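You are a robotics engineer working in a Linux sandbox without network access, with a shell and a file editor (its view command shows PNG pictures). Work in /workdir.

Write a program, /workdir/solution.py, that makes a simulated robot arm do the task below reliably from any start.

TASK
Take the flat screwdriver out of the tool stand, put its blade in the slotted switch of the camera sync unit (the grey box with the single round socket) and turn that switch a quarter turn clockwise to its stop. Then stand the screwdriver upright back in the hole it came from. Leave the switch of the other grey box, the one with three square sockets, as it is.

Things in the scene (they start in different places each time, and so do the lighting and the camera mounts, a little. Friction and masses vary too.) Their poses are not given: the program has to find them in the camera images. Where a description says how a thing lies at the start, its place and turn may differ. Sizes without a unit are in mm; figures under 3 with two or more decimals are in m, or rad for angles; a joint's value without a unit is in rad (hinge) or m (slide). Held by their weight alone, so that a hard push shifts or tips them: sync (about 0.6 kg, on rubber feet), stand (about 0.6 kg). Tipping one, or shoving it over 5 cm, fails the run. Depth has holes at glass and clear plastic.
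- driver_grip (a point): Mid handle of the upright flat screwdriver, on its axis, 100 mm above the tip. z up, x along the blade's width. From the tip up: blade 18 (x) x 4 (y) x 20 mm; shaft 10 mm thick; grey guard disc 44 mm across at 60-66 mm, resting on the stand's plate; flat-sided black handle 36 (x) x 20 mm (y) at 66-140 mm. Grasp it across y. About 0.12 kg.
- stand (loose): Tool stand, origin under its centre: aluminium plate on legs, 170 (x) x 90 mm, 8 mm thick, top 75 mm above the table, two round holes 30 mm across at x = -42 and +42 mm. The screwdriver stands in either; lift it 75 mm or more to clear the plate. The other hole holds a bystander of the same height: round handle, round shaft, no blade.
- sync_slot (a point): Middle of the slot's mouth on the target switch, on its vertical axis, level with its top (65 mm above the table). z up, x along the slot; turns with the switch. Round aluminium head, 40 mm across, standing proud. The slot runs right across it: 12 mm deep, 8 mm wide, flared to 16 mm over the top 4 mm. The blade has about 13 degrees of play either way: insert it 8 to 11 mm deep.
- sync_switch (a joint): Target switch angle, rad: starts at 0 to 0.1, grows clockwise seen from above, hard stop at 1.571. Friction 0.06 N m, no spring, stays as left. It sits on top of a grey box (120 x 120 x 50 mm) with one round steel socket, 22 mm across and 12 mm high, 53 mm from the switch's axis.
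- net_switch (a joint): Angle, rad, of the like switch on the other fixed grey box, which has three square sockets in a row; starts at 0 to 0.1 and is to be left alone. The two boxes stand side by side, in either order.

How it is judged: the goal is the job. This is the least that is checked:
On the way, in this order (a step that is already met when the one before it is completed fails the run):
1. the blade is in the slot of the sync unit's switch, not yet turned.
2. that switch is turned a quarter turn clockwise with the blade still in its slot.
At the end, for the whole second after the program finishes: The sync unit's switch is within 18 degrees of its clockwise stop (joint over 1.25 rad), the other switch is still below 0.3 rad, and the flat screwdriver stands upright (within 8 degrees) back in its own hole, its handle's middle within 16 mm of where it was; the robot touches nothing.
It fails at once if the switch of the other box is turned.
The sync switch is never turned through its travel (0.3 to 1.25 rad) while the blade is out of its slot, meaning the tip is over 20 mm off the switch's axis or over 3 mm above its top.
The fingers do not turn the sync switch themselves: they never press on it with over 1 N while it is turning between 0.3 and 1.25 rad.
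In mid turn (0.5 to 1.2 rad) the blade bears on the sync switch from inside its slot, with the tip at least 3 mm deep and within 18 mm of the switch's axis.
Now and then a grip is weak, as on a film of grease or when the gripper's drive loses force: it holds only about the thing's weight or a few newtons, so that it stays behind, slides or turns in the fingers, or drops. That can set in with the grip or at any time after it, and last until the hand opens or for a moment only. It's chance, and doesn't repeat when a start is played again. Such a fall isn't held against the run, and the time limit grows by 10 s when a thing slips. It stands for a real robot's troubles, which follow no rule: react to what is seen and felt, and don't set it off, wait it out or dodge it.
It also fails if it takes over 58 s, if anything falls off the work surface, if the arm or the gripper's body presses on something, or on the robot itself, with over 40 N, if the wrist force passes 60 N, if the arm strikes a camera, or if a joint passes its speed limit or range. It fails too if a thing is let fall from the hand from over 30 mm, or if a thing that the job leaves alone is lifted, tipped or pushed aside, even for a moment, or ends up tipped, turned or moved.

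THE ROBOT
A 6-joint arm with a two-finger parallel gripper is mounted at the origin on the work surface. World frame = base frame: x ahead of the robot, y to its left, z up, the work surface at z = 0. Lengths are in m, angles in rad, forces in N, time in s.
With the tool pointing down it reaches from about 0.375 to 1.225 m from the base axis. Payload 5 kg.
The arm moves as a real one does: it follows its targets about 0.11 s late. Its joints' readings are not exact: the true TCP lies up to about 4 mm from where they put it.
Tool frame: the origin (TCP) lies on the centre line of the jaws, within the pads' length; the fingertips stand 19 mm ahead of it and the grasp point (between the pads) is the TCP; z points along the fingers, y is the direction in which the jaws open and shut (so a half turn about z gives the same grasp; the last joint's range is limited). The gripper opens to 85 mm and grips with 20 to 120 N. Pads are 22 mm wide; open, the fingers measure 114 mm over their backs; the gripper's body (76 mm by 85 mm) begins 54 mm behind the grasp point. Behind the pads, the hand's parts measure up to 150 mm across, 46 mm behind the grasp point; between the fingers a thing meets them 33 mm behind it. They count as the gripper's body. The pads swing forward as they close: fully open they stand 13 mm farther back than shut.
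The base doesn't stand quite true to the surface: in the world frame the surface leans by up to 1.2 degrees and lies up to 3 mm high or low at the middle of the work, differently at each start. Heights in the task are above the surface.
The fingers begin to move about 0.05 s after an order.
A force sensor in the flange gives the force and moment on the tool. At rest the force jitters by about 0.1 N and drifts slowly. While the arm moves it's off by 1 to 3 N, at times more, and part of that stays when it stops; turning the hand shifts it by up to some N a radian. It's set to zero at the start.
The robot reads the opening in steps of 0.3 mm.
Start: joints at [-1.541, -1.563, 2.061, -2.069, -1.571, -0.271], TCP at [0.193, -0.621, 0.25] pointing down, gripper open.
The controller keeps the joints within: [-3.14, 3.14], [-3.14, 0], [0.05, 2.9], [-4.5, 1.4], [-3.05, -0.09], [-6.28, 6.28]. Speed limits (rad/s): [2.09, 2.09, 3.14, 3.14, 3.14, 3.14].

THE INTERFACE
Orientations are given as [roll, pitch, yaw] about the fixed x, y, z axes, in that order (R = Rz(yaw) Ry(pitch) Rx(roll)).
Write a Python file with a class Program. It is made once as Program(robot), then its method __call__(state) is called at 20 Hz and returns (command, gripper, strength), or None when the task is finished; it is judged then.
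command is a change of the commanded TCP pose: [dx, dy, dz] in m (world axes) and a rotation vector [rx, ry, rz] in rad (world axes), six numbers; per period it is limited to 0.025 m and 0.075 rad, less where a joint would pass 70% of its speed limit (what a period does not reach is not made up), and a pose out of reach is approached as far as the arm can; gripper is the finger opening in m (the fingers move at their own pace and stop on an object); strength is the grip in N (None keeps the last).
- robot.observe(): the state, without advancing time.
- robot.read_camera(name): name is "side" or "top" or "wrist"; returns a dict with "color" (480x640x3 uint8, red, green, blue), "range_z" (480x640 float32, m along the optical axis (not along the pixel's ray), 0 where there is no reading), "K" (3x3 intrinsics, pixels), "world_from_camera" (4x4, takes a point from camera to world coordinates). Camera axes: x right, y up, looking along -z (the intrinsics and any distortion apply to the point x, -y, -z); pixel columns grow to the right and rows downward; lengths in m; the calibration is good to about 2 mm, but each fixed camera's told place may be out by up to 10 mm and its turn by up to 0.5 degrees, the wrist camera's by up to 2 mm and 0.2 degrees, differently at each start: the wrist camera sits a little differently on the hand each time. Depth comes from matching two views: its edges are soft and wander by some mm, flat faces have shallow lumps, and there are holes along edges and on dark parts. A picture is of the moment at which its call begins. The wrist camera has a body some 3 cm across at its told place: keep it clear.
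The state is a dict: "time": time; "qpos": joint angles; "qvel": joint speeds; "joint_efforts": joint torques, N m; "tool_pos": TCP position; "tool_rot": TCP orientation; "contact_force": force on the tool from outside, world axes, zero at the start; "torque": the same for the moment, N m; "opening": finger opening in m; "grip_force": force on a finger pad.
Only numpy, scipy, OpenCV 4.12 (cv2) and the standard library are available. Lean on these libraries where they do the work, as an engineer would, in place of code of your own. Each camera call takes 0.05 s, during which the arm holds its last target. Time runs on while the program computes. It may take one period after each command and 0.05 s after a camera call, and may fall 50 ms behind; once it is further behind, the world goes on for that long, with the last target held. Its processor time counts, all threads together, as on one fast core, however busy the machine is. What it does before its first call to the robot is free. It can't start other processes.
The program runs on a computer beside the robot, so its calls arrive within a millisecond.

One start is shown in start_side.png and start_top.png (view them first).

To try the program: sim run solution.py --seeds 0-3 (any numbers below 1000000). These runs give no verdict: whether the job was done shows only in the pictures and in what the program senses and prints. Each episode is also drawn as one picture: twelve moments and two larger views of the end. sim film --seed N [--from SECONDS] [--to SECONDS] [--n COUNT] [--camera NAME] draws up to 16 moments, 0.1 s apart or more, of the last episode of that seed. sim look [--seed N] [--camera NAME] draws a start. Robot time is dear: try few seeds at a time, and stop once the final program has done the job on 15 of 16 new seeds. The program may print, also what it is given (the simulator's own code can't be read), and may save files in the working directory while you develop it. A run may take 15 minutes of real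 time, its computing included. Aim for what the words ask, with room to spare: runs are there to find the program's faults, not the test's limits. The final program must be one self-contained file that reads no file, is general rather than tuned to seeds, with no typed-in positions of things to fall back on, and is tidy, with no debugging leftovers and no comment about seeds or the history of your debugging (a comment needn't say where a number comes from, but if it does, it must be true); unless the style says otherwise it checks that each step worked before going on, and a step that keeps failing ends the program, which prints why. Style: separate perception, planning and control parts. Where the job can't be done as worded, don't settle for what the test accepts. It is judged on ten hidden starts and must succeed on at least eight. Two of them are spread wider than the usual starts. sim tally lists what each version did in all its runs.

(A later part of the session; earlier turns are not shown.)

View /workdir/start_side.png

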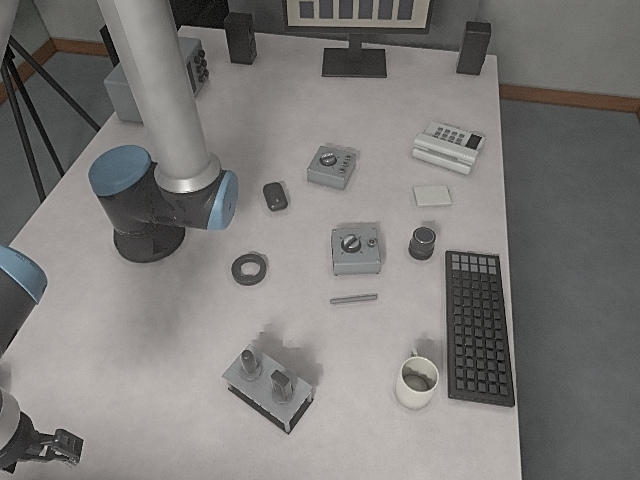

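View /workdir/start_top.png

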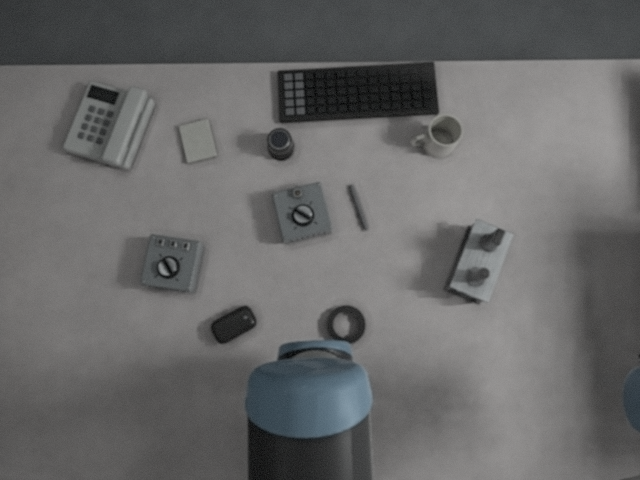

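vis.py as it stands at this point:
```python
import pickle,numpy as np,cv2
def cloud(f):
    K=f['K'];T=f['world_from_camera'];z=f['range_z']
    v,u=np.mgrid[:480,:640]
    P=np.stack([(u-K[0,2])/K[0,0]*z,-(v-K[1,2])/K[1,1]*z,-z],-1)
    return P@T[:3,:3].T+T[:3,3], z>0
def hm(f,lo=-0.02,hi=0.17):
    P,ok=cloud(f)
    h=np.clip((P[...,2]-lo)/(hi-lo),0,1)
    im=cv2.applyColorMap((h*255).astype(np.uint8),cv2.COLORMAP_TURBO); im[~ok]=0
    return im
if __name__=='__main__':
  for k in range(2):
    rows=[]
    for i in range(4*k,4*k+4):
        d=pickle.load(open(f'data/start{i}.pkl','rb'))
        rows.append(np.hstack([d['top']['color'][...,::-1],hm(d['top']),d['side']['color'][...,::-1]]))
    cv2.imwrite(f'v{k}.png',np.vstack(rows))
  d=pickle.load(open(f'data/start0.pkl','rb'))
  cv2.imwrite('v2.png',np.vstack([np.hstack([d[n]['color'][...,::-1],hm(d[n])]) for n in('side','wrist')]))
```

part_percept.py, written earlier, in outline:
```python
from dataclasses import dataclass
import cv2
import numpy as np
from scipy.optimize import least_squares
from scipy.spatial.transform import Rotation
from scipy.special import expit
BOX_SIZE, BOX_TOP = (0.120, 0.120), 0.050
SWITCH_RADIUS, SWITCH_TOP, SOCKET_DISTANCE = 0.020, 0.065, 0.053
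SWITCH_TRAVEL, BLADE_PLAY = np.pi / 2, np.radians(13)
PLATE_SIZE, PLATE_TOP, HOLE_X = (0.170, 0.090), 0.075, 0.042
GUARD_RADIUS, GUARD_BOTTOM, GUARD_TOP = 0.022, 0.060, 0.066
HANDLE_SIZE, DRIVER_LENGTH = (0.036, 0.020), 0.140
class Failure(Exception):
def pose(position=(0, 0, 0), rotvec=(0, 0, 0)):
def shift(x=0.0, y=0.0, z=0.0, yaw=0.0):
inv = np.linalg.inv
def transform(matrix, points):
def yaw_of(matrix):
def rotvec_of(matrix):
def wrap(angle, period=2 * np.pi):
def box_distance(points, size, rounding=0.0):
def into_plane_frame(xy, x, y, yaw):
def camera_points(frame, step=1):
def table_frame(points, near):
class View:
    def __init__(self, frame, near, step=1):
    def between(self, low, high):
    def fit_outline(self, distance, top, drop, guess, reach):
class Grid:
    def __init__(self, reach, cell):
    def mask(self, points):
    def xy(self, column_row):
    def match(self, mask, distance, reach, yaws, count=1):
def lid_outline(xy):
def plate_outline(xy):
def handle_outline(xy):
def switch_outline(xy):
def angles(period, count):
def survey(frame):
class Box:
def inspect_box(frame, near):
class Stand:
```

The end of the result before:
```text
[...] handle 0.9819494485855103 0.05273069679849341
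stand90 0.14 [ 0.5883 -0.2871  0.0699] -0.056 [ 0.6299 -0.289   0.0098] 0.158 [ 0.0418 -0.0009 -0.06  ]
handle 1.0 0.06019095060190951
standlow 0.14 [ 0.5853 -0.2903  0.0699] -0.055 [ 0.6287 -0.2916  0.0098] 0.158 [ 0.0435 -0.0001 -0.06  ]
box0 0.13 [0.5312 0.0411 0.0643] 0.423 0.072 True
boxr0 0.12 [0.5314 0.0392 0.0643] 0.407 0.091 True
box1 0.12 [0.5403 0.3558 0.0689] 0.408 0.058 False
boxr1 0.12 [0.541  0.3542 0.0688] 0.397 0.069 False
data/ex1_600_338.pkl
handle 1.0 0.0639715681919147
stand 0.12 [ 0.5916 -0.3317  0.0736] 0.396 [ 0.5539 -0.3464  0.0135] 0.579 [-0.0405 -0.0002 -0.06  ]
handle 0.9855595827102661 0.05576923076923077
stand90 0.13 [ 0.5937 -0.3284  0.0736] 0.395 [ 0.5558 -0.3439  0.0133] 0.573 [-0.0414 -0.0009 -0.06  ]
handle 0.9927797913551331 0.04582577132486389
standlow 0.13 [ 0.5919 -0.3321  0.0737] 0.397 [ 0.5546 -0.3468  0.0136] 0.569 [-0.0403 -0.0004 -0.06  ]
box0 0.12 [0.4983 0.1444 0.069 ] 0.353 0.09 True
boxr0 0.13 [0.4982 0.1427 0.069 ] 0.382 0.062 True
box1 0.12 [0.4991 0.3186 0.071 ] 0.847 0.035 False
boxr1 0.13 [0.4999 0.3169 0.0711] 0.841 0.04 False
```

```bash
cd /workdir; sed -i "/print('handle'/d" part_percept.py; cat part_percept.py > ex2.py; cat >> ex2.py <<'E'
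import pickle
DOWN=pose(rotvec=(np.pi,0,0))
class Program:
    def __init__(s, robot):
        s.r=robot; s.g=s.run(); s.log=[]; s.fr=[]; s.op=0.085; s.ph='start'; s.e=np.eye(4)
    def __call__(s, st):
        s.st=st; s.log.append(dict(st,ph=s.ph))
        c=next(s.g,None)
        if c is None: pickle.dump((s.log,s.fr),open(f'data/ex2_{s.id}.pkl','wb'))
        return c
    def tool(s):
        st=s.r.observe(); T=np.eye(4);T[:3,:3]=Rotation.from_euler('xyz',st['tool_rot']).as_matrix();T[:3,3]=st['tool_pos'];return T
    def wait(s,n):
        for _ in range(n): yield np.zeros(6),s.op,60
    def move(s,G,v=0.4,w=1.3,settle=5):
        dp=G[:3,3]-s.T[:3,3]; dr=rotvec_of(G@inv(s.T))
        n=int(max(np.linalg.norm(dp)/v*1.57,np.linalg.norm(dr)/w*1.57,0.5)/0.05)+1
        for k in np.diff((1-np.cos(np.linspace(0,np.pi,n+1)))/2): yield np.r_[dp*k,dr*k],s.op,60
        s.T=G
        yield from s.wait(settle)
    def snap(s,n):
        T=s.tool(); f=s.r.read_camera('wrist'); f['st']=s.st; f['T']=T; f['name']=n
        f['world_from_camera']=T@s.e@inv(T)@f['world_from_camera']; s.fr.append(f); return f
    def run(s):
        s.T=s.tool()
        st,bs=survey(s.r.read_camera('top')); st=st[0]; s.id=f'{int(st[0,3]*1000)}_{int(-st[1,3]*1000)}'
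        for b in sorted(bs,key=lambda b:b[1,3]):
            yield from s.move(b@shift(z=0.22,yaw=-np.pi/4)@DOWN)
            f1=s.snap('b1');B=inspect_box(f1,b)
            if B.is_sync: break
        yield from s.move(B.slot@shift(z=0.155)@DOWN)
        f2=s.snap('b2');B2=inspect_box(f2,b)
        A=(f1['T'][:3,:3]-f2['T'][:3,:3])[:2,:2]; e=np.linalg.solve(A,(B2.slot-B.slot)[:2,3]); s.e=shift(*e)
        slot=B2.slot.copy(); slot[:3,3]+=f2['T'][:3,:2]@e
        print('e',e,B.angle,B2.angle,s.st['time'])
        yield from s.move(st@shift(z=0.24)@DOWN)
        S=inspect_stand(s.snap('stand'),st); print((inv(S.plate)@S.driver)[:3,3])
        G=shift(z=0.112)@DOWN; s.op=0.06
        yield from s.move(shift(z=0.08)@S.driver@G)
        s.snap('above');s.ph='descend'
        yield from s.move(S.driver@G,v=0.15); s.snap('pre'); s.op=0; s.ph='close'
        yield from s.wait(16); s.snap('closed');s.ph='lift'
        yield from s.move(S.driver@shift(z=0.15)@G,v=0.2); s.snap('lifted');s.ph='carry'
        yield from s.move(slot@shift(z=0.10)@G,v=0.3); s.snap('carried');s.ph='lower'
        yield from s.move(slot@shift(z=0.008)@G,v=0.2); s.snap('hover');s.ph='insert'
        yield from s.move(slot@shift(z=-0.0095)@G,v=0.03); s.snap('in');s.ph='turn'
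        a=np.pi/2-B2.angle+BLADE_PLAY+0.05
        yield from s.move(slot@shift(z=-0.0095,yaw=-a)@G,w=0.8); s.snap('turned');s.ph='back'
        yield from s.move(slot@shift(z=-0.0095,yaw=-a+0.27)@G); s.ph='out'
        yield from s.move(slot@shift(z=0.1,yaw=-a+0.27)@G,v=0.2); f=s.snap('out');s.ph='ret'
        B3=inspect_box(f,b); print('after',B3 and (B3.angle,(inv(slot)@B3.slot)[:3,3],yaw_of(B3.slot)+B3.angle-yaw_of(slot)-B2.angle))
        yield from s.move(S.driver@shift(z=0.15)@G,v=0.3); s.snap('back');s.ph='down'
        yield from s.move(S.driver@shift(z=0.07)@G,v=0.2); s.snap('hole')
        yield from s.move(S.driver@shift(z=0.001)@G,v=0.1); s.snap('placed');s.ph='open';s.op=0.06
        yield from s.wait(12)
        yield from s.move(S.driver@shift(z=0.11)@G,v=0.2); S2=inspect_stand(s.snap('end'),st)
        print('end',S2.driver is not None and (inv(S.driver)@S2.driver)[:3,3])
E
sim run ex2.py --seeds 0-3
```

```text
seed 0: ran (32.3 s, 0.65 s of it while the program computed)
  peaks (forces smoothed over 0.04 s; joint_speed as a share of its limit): {'wrist_N': 4.56, 'joint_speed': 0.48}
  printed:
    e [0.00249875 0.00040413] 0.07118985982152992 0.06611420735604634 5.9167
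    [-0.04046254 -0.00045714 -0.06      ]
    after (np.float64(1.579032343414017), array([-3.10349231e-04,  2.17746259e-04,  5.46967334e-05]), np.float64(0.0026124400275706616))
    end [ 6.77040701e-05  7.23432973e-04 -1.24702673e-04]
seed 1: ran (35.34 s, 0.69 s of it while the program computed)
  peaks (forces smoothed over 0.04 s; joint_speed as a share of its limit): {'wrist_N': 4.11, 'joint_speed': 0.4}
  printed:
    e [0.00237923 0.00211797] 0.07473513917713781 0.053805604777299454 7.1583
    [ 0.04307929  0.00023463 -0.06      ]
    after (np.float64(1.5712583508731832), array([-3.31395988e-04,  4.98980217e-04, -1.54656689e-05]), np.float64(0.006394954905283967))
    end [-3.45549763e-05  4.04135411e-04  3.06992548e-04]
seed 2: ran (29.92 s, 0.68 s of it while the program computed)
  peaks (forces smoothed over 0.04 s; joint_speed as a share of its limit): {'wrist_N': 2.43, 'joint_speed': 0.45}
  printed:
    e [ 0.0028555  -0.00034346] 0.09504101864285808 0.09815112982204344 5.6667
    [ 4.33282848e-02  6.82901743e-05 -6.00000000e-02]
    after (np.float64(1.5501605871036346), array([-6.00786410e-04,  2.14459498e-04,  1.84363952e-05]), np.float64(-0.0009280338261193899))
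    end [7.81289329e-05 7.28773144e-04 2.27914712e-04]
seed 3: ran (34.03 s, 0.68 s of it while the program computed)
  peaks (forces smoothed over 0.04 s; joint_speed as a share of its limit): {'wrist_N': 5.45, 'joint_speed': 0.4}
  printed:
    e [0.00072269 0.00053849] 0.07340196869207904 0.1054701994976841 7.075
    [-4.05632000e-02  5.56369949e-06 -6.00000000e-02]
    after (np.float64(1.5533617625571527), array([-0.00019796,  0.00054331,  0.00022732]), np.float64(0.00212816217969658))
    end [ 0.00011217  0.00109606 -0.00017273]
seed 0 drawn, picture: /workdir/pics/film_16_0.png
seed 1 drawn, picture: /workdir/pics/film_16_1.png
seed 2 drawn, picture: /workdir/pics/film_16_2.png
seed 3 drawn, picture: /workdir/pics/film_16_3.png
4 run
```

```bash
cd /workdir; cat > v5.py <<'E'
from vis import *
from part_percept import *
import glob
fs=sorted(glob.glob('data/ex2_*'))
log,fr=pickle.load(open(fs[0],'rb'));fr={f['name']:f for f in fr}
def tz(f):
    P,ok=cloud(f);Q=transform(inv(f['T']),P.reshape(-1,3)).reshape(480,640,3)
    im=cv2.applyColorMap((np.clip((Q[...,2]+0.04)/0.2,0,1)*255).astype(np.uint8),cv2.COLORMAP_TURBO);im[~ok]=0;return im
rows=[]
for names in(('pre','lifted','hover'),('in','turned','hole')):
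    rows.append(np.hstack([fr[n]['color'][...,::-1] for n in names]));rows.append(np.hstack([tz(fr[n]) for n in names]))
cv2.imwrite('v0.png',np.vstack(rows))
def plot(log,W=1800,H=470):
    im=np.full((H,W,3),255,np.uint8);t=np.array([l['time'] for l in log]);k=t>7;x=((t-7)/(t[-1]-7)*(W-1)).astype(int)
    F=np.array([l['contact_force'] for l in log]);M=np.array([l['torque'] for l in log])
    i0=[l['ph'] for l in log].index('close')
    for y,sc,off,col in[(F[:,0]-F[i0,0],10,120,(0,0,255)),(F[:,1]-F[i0,1],10,120,(0,160,0)),(F[:,2]-F[i0,2],10,120,(255,0,0)),(M[:,2]-M[i0,2],400,300,(0,0,0)),(np.array([l['grip_force'] for l in log]),1,460,(255,0,255)),(np.array([l['opening'] for l in log]),1000,460,(0,128,255))]:
        cv2.line(im,(0,off),(W,off),(200,200,200));cv2.polylines(im,[np.c_[x,off-y*sc][k].astype(np.int32)],False,col)
    for i in range(1,len(log)):
        if log[i]['ph']!=log[i-1]['ph']: cv2.line(im,(x[i],0),(x[i],H),(200,200,200));cv2.putText(im,log[i]['ph'],(x[i],12),0,0.45,(0,0,0))
    return im
cv2.imwrite('v1.png',np.vstack([plot(pickle.load(open(f,'rb'))[0]) for f in fs]))
for l in log:
    if l['ph'] in('close',): print(round(l['time'],2),l['opening'],l['grip_force'],l['contact_force'].round(2))
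E
python3 v5.py
```

View /workdir/v0.png

View /workdir/v1.png

View /workdir/pics/film_16_0.png

```text
11.72 0.060112 0.0 [-2.99 -0.09  0.31]
11.78 0.054128 0.0 [-2.91  0.08 -0.17]
11.82 0.046784 0.0 [-2.96  0.02 -0.19]
11.88 0.03944 0.0 [-3.14 -0.15 -0.07]
11.93 0.031824 0.0 [-2.98 -0.02 -0.27]
11.97 0.024208 0.0 [-3.11 -0.1  -0.4 ]
12.03 0.019312 58.694236278533936 [-2.39 -0.72  0.29]
12.07 0.019312 58.971871733665466 [-2.85 -0.25  0.77]
12.12 0.019312 58.98194432258606 [-3.41 -0.1   1.59]
12.18 0.019312 58.98075520992279 [-2.78  0.16  1.95]
12.22 0.019312 58.980456590652466 [-3.15  0.11  1.66]
12.28 0.019312 58.98107707500458 [-2.97  0.01  1.51]
12.32 0.019312 58.98113787174225 [-2.8  -0.15  1.37]
12.38 0.019312 58.981245160102844 [-3.39 -0.13  1.63]
12.43 0.019312 58.981454372406006 [-3.04 -0.49  1.73]
12.47 0.019312 58.9814954996109 [-3.15 -0.12  1.51]
```

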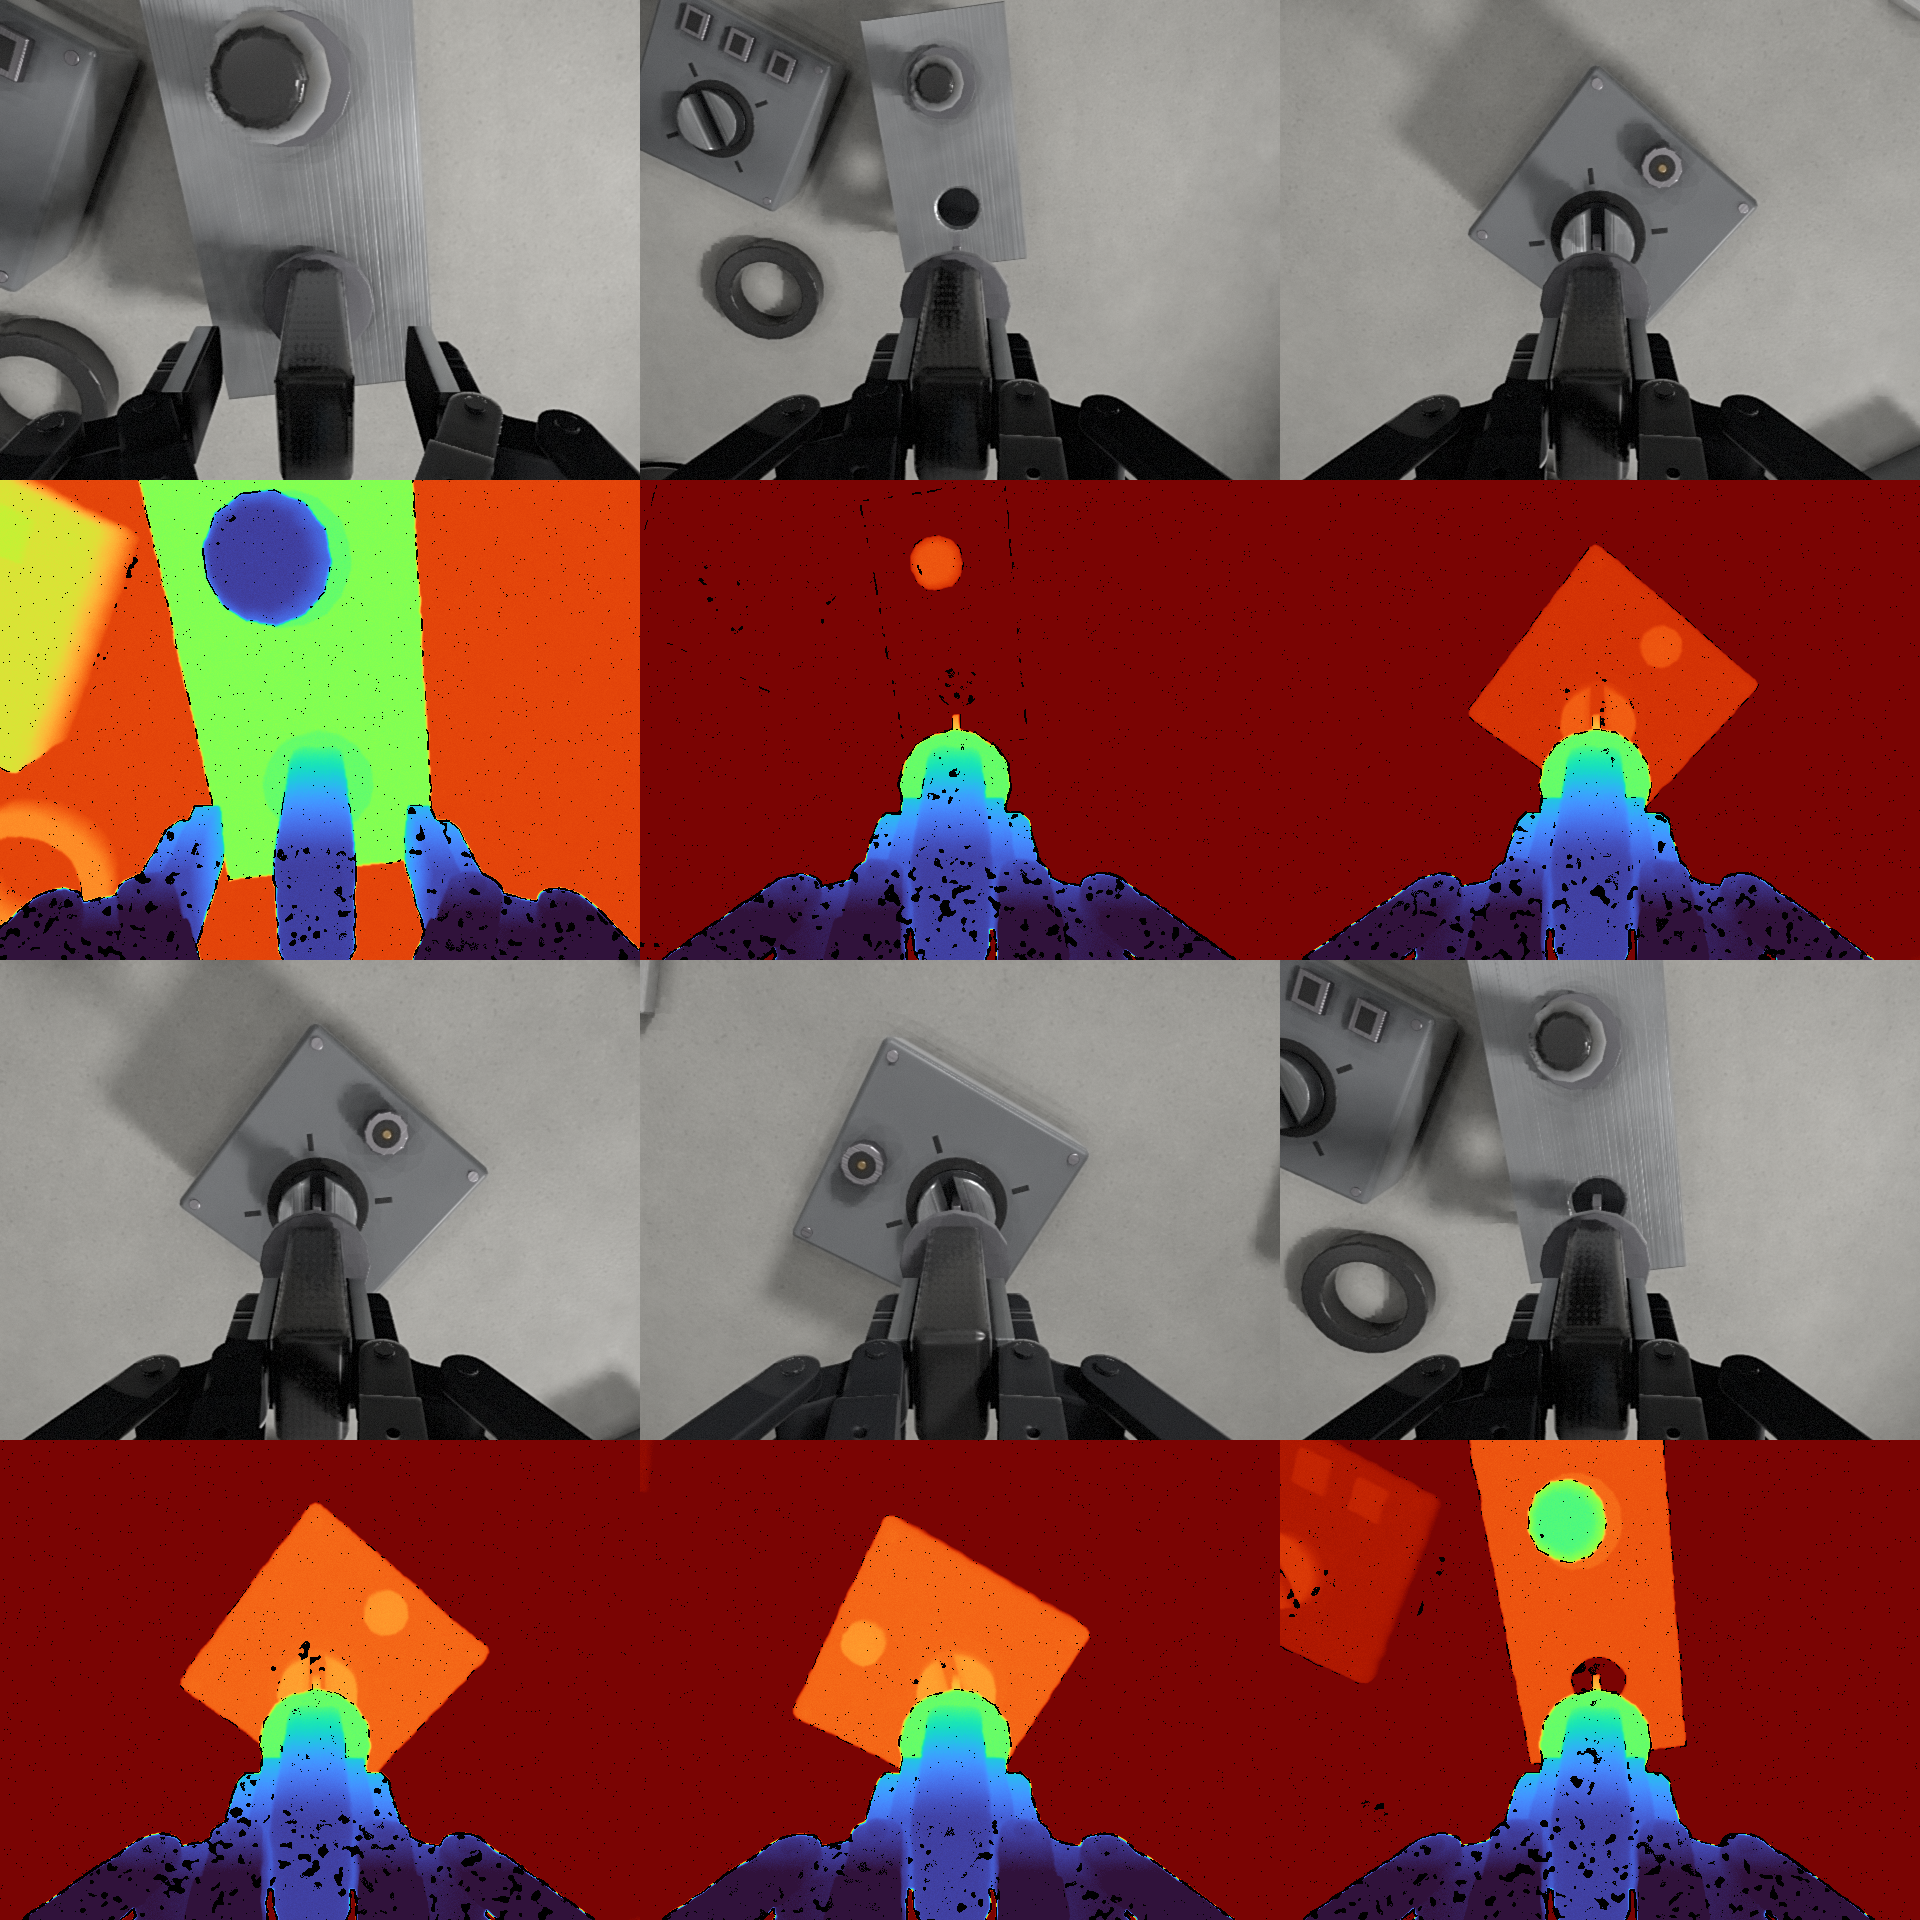

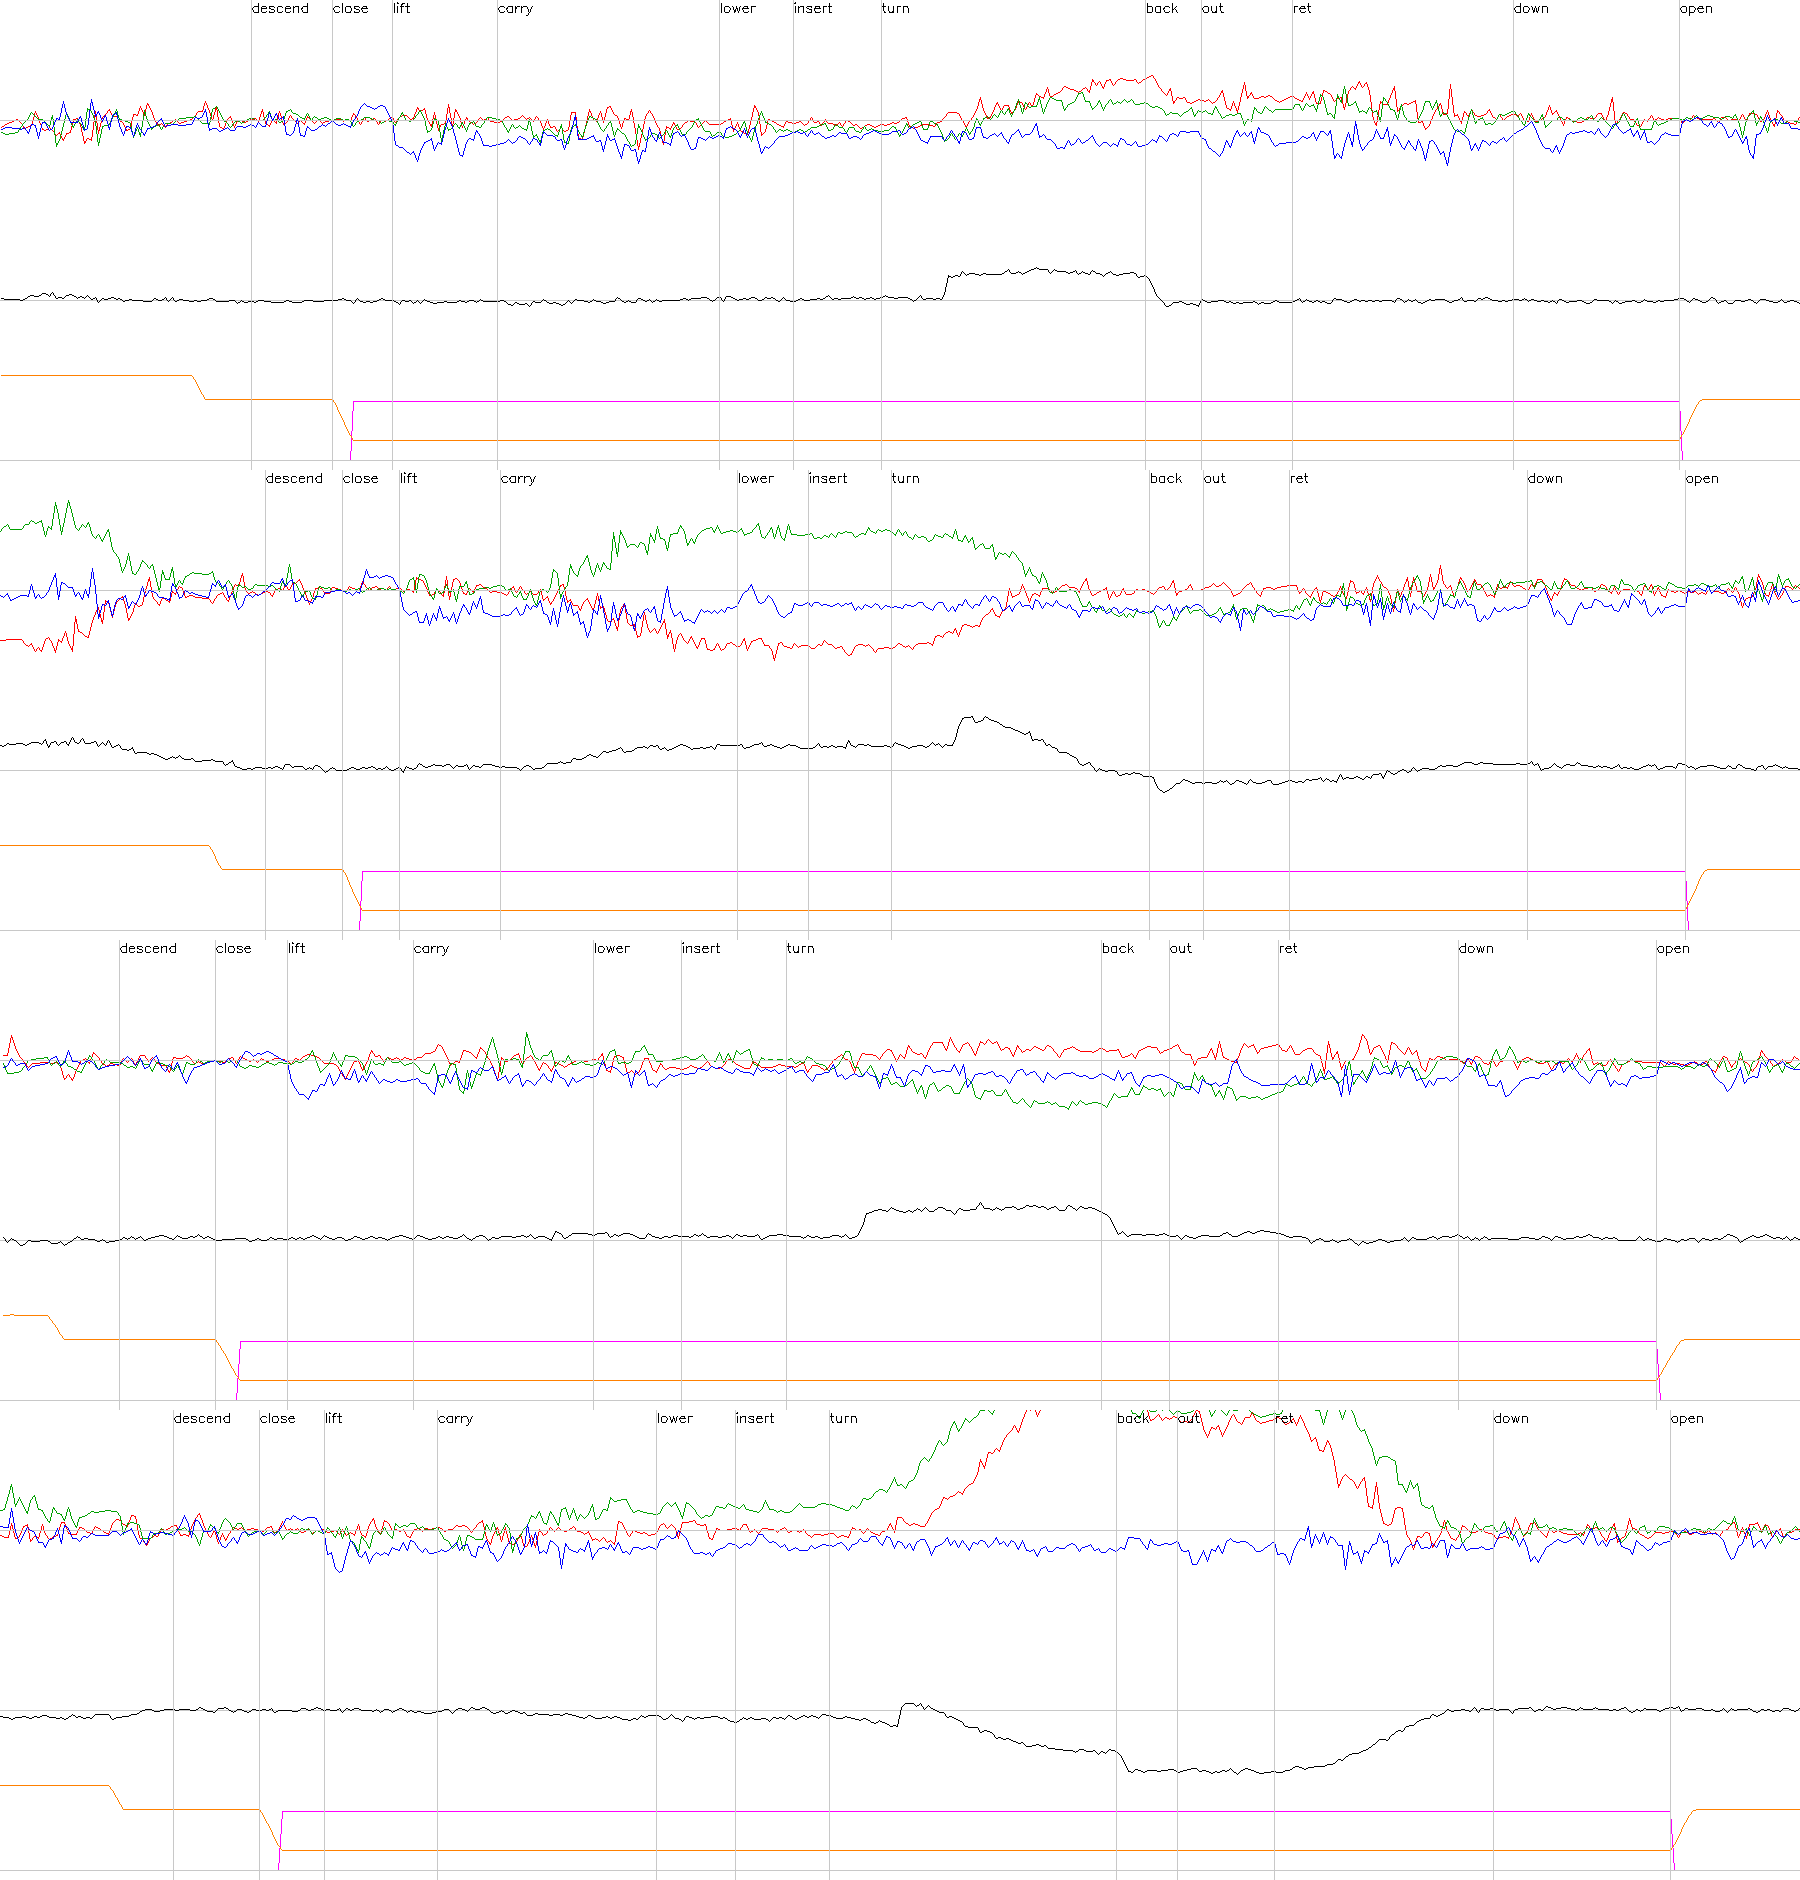

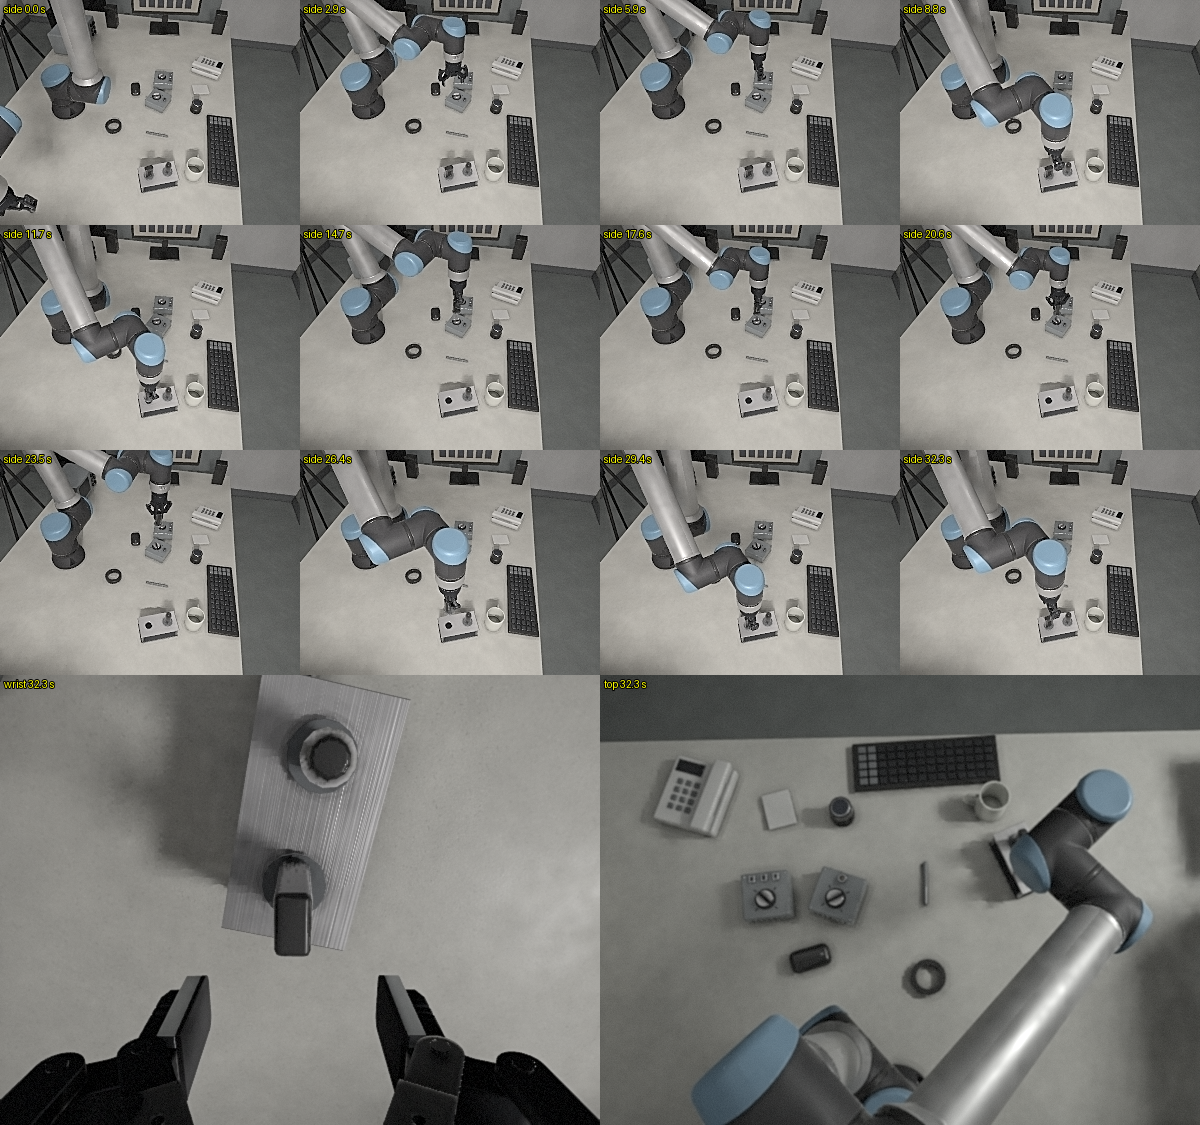

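```bash
cd /workdir; cat > part_track.py <<'E'


def driver_distance(points):
    """Signed distance to the screwdriver, for points in its frame."""
    radius, z = np.linalg.norm(points[..., :2], axis=-1), points[..., 2]

    def cylinder(r, low, high):
        return box_distance(np.stack([radius, z - (low + high) / 2], -1), (2 * r, high - low))

    handle = box_distance(points - (0, 0, (GUARD_TOP + DRIVER_LENGTH) / 2),
                          (*HANDLE_SIZE, DRIVER_LENGTH - GUARD_TOP), 0.003)
    return np.min([handle, cylinder(GUARD_RADIUS, GUARD_BOTTOM, GUARD_TOP), cylinder(0.005, 0, GUARD_BOTTOM)], 0)


def thin(points, count):
    return points[::len(points) // count + 1]


def fit_driver(points, placed, start, scale=0.001):
    """The screwdriver's pose `placed(parameters)` that best explains the points."""
    fit = least_squares(lambda p: driver_distance(transform(inv(placed(p)), points)), start,
                        loss="cauchy", f_scale=scale, x_scale="jac", ftol=1e-3, max_nfev=20)
    return placed(fit.x)


def track_held(frame, tool, opening, last):
    """The held screwdriver's pose in the tool frame, or None if it is not seen there.

    Between flat pads it can only slide, and turn about the direction of the jaws.
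    """
    points = transform(inv(tool) @ frame["world_from_camera"], camera_points(frame, 3))
    x, y, z = points.T
    off_fingers = np.abs(y) < np.where(z < 0.025, opening / 2 - 0.003, GUARD_RADIUS)
    points = points[off_fingers & (np.abs(x) < 0.07) & (z > -0.033) & (z < 0.105)]
    if len(points) < 60:
        return None

    def placed(p):
        return pose(p[:3], (0, p[3], 0)) @ last

    def agreement(p):
        return np.exp(-(driver_distance(transform(inv(placed(p)), sample)) / 0.003) ** 2).sum()

    sample = thin(points, 200)
    start = max(([*last[:3, 2] * -slide, turn] for slide in np.arange(-0.012, 0.045, 0.006)
                 for turn in (0, -0.12, 0.12, -0.25, 0.25, -0.4, 0.4)), key=agreement)
    held = placed(start)
    for gate in (0.008, 0.003):
        local = transform(inv(held), points)
        near = (np.abs(driver_distance(local)) < gate) & (local[:, 2] > GUARD_TOP - gate)
        if near.sum() < 60:
            return None
        last = held
        held = fit_driver(thin(points[near], 400), placed, np.zeros(4))
    return held
E
cat part_percept.py part_track.py > pp.py; cat > t2.py <<'E'
from pp import *
import glob,pickle,time
np.set_printoptions(precision=2,suppress=True,linewidth=150)
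G=shift(z=0.112)@pose(rotvec=(np.pi,0,0))
for fn in sorted(glob.glob('data/ex2_*')):
    log,fr=pickle.load(open(fn,'rb'));print(fn)
    for f in fr:
        if f['name'] in('closed','lifted','carried','hover','in','turned','out','hole','placed'):
            t=time.time();h=track_held(f,f['T'],f['st']['opening'],inv(G));t=time.time()-t;d=G@h
            h2=track_held(f,f['T'],f['st']['opening'],pose((0.003,0,-0.02),(0,0.2,0))@inv(G))
            print(' ',f['name'],round(t,3),d[:3,3]*1000,np.degrees(rotvec_of(d)),(G@h2)[:3,3]*1000)
# arm geometry
Q=np.array([l['qpos'] for l in log]);P=np.array([l['tool_pos'] for l in log])
def fk(q):
    T=shift(yaw=np.pi)
    for t,d,a,al in zip(q,[.1807,0,0,.17415,.11985,.11655],[0,-.6127,-.57155,0,0,0],[np.pi/2,0,0,np.pi/2,-np.pi/2,0]): T=T@shift(yaw=t)@pose((a,0,d),(al,0,0))
    return T
for i in (0,100,300): print(transform(inv(fk(Q[i])),P[i])*1000,Q[i])
E
OPENBLAS_NUM_THREADS=1 python3 t2.py; sim tally
```

```text
data/ex2_485_214.pkl
  closed 0.028 [-0.23  0.07 -0.85] [ 0. -0.  0.] [-0.37  0.   -0.88]
  lifted 0.021 [-0.5   0.21 -0.9 ] [ 0.    0.14 -0.  ] [-0.49  0.24 -0.9 ]
  carried 0.019 [-0.5  -0.04 -0.86] [-0.    0.19 -0.  ] [-0.53 -0.18 -0.87]
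  hover 0.021 [-0.42 -0.4  -0.92] [ 0.   0.1 -0. ] [-0.43 -0.37 -0.97]
  in 0.02 [-0.74  0.67 -0.93] [-0.    0.28 -0.  ] [-0.56 -0.62 -0.95]
  turned 0.02 [-0.25  0.09 -0.93] [-0.    0.04 -0.  ] [-0.26  0.09 -0.93]
  out 0.02 [-0.18  0.09 -0.98] [ 0.   -0.02  0.  ] [-0.5   0.04 -0.95]
  hole 0.023 [-0.29  0.21 -0.96] [-0.    0.05 -0.  ] [-0.29  0.21 -0.96]
  placed 0.023 [-0.7   0.21 -0.86] [-0.    0.22 -0.  ] [-0.54  0.25 -0.93]
data/ex2_544_309.pkl
  closed 0.022 [-0.06 -0.37  0.44] [ 0.    0.14 -0.  ] [-0.22 -0.21  0.51]
  lifted 0.02 [-0.23 -0.6   0.49] [-0.    0.22 -0.  ] [-0.07  0.38  0.52]
  carried 0.02 [-0.16 -0.37  0.47] [-0.    0.19 -0.  ] [-0.16 -0.37  0.47]
  hover 0.021 [ 0.12 -1.62  0.48] [-0.    0.02 -0.  ] [-0.08 -1.41  0.54]
  in 0.02 [-0.05  0.08  0.45] [-0.   0.1 -0. ] [-0.05  0.08  0.45]
  turned 0.018 [-0.27  0.06  0.51] [-0.    0.26 -0.  ] [-0.23  0.13  0.48]
  out 0.019 [ 0.22 -1.14  0.52] [-0.   -0.02  0.  ] [ 0.22 -1.14  0.52]
  hole 0.019 [-0.31  0.02  0.47] [ 0.    0.27 -0.  ] [-0.31  0.01  0.47]
  placed 0.019 [-0.07 -0.02  0.52] [-0.    0.14 -0.  ] [ 3.71 -3.91  0.54]
data/ex2_595_289.pkl
  closed 0.021 [-0.54  0.05  0.19] [ 0.    0.05 -0.  ] [-0.7  -0.21  0.19]
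  lifted 0.024 [-0.72  0.15  0.11] [ 0.    0.24 -0.  ] [-0.72  0.15  0.11]
  carried 0.02 [-0.59 -0.82  0.19] [ 0.    0.12 -0.  ] [-0.57 -0.83  0.15]
  hover 0.02 [-0.37  0.67  0.18] [ 0.    0.03 -0.  ] [-0.38  0.57  0.18]
  in 0.019 [-0.6  -0.35  0.11] [-0.    0.17 -0.  ] [-0.3  -0.86  0.19]
  turned 0.019 [-0.38 -0.03  0.24] [ 0.    0.07 -0.  ] [-0.38 -0.05  0.24]
  out 0.02 [-0.46  0.87  0.21] [ 0.    0.12 -0.  ] [-0.42  1.05  0.25]
  hole 0.017 [-0.46  0.4   0.2 ] [ 0.   0.1 -0. ] [-0.46  0.4   0.2 ]
  placed 0.02 [-0.52 -0.14  0.15] [-0.    0.11 -0.  ] [-0.65  0.3   0.18]
data/ex2_599_334.pkl
  closed 0.027 [-1.06 -1.16 -0.01] [-0.    0.17 -0.  ] [ 6.18  0.34 -0.23]
  lifted 0.022 [-0.65 -1.25 -0.1 ] [-0.   -0.08  0.  ] [-0.76 -1.34 -0.09]
  carried 0.02 [-0.79 -1.08 -0.  ] [ 0.    0.03 -0.  ] [-0.81 -0.88 -0.01]
  hover 0.018 [-0.8   0.19 -0.04] [-0.    0.05 -0.  ] [-0.8   0.19 -0.04]
  in 0.018 [-0.73 -0.7  -0.01] [-0.   -0.03  0.  ] [-0.86 -0.7   0.05]
  turned 0.02 [-1.07 -0.28 -0.11] [ 0.    0.17 -0.  ] [-1.07 -0.28 -0.11]
  out 0.02 [-0.51 -1.74 -0.02] [-0.   -0.09  0.  ] [-0.87 -0.6  -0.03]
  hole 0.017 [-0.55  0.04 -0.07] [ 0.   -0.07  0.  ] [-0.46 -0.12 -0.05]
  placed 0.021 [-0.73 -0.4  -0.03] [-0.    0.01 -0.  ] [ 1.93 -3.56 -0.01]
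[  0.06   0.36 153.54] [-1.54 -1.56  2.06 -2.07 -1.57 -0.27]
[  0.03   0.41 153.53] [-0.07 -1.77  2.3  -2.09 -1.55 -0.27]
[ -0.07   0.45 153.59] [-0.08 -1.82  2.23 -1.98 -1.55 -0.45]
version 1, cap.py: 8 runs, on seeds 0-7; peak wrist force 0 N, highest fall 0 mm, largest shift of a thing to be left alone 0 mm
version 2, ex1.py: 4 runs, on seeds 0-3; peak wrist force 2 N, highest fall 0 mm, largest shift of a thing to be left alone 0 mm
version 3, ex2.py: 4 runs, on seeds 0-3; peak wrist force 6 N, highest fall 0 mm, largest shift of a thing to be left alone 1 mm
The program as it stands hasn't run.
```

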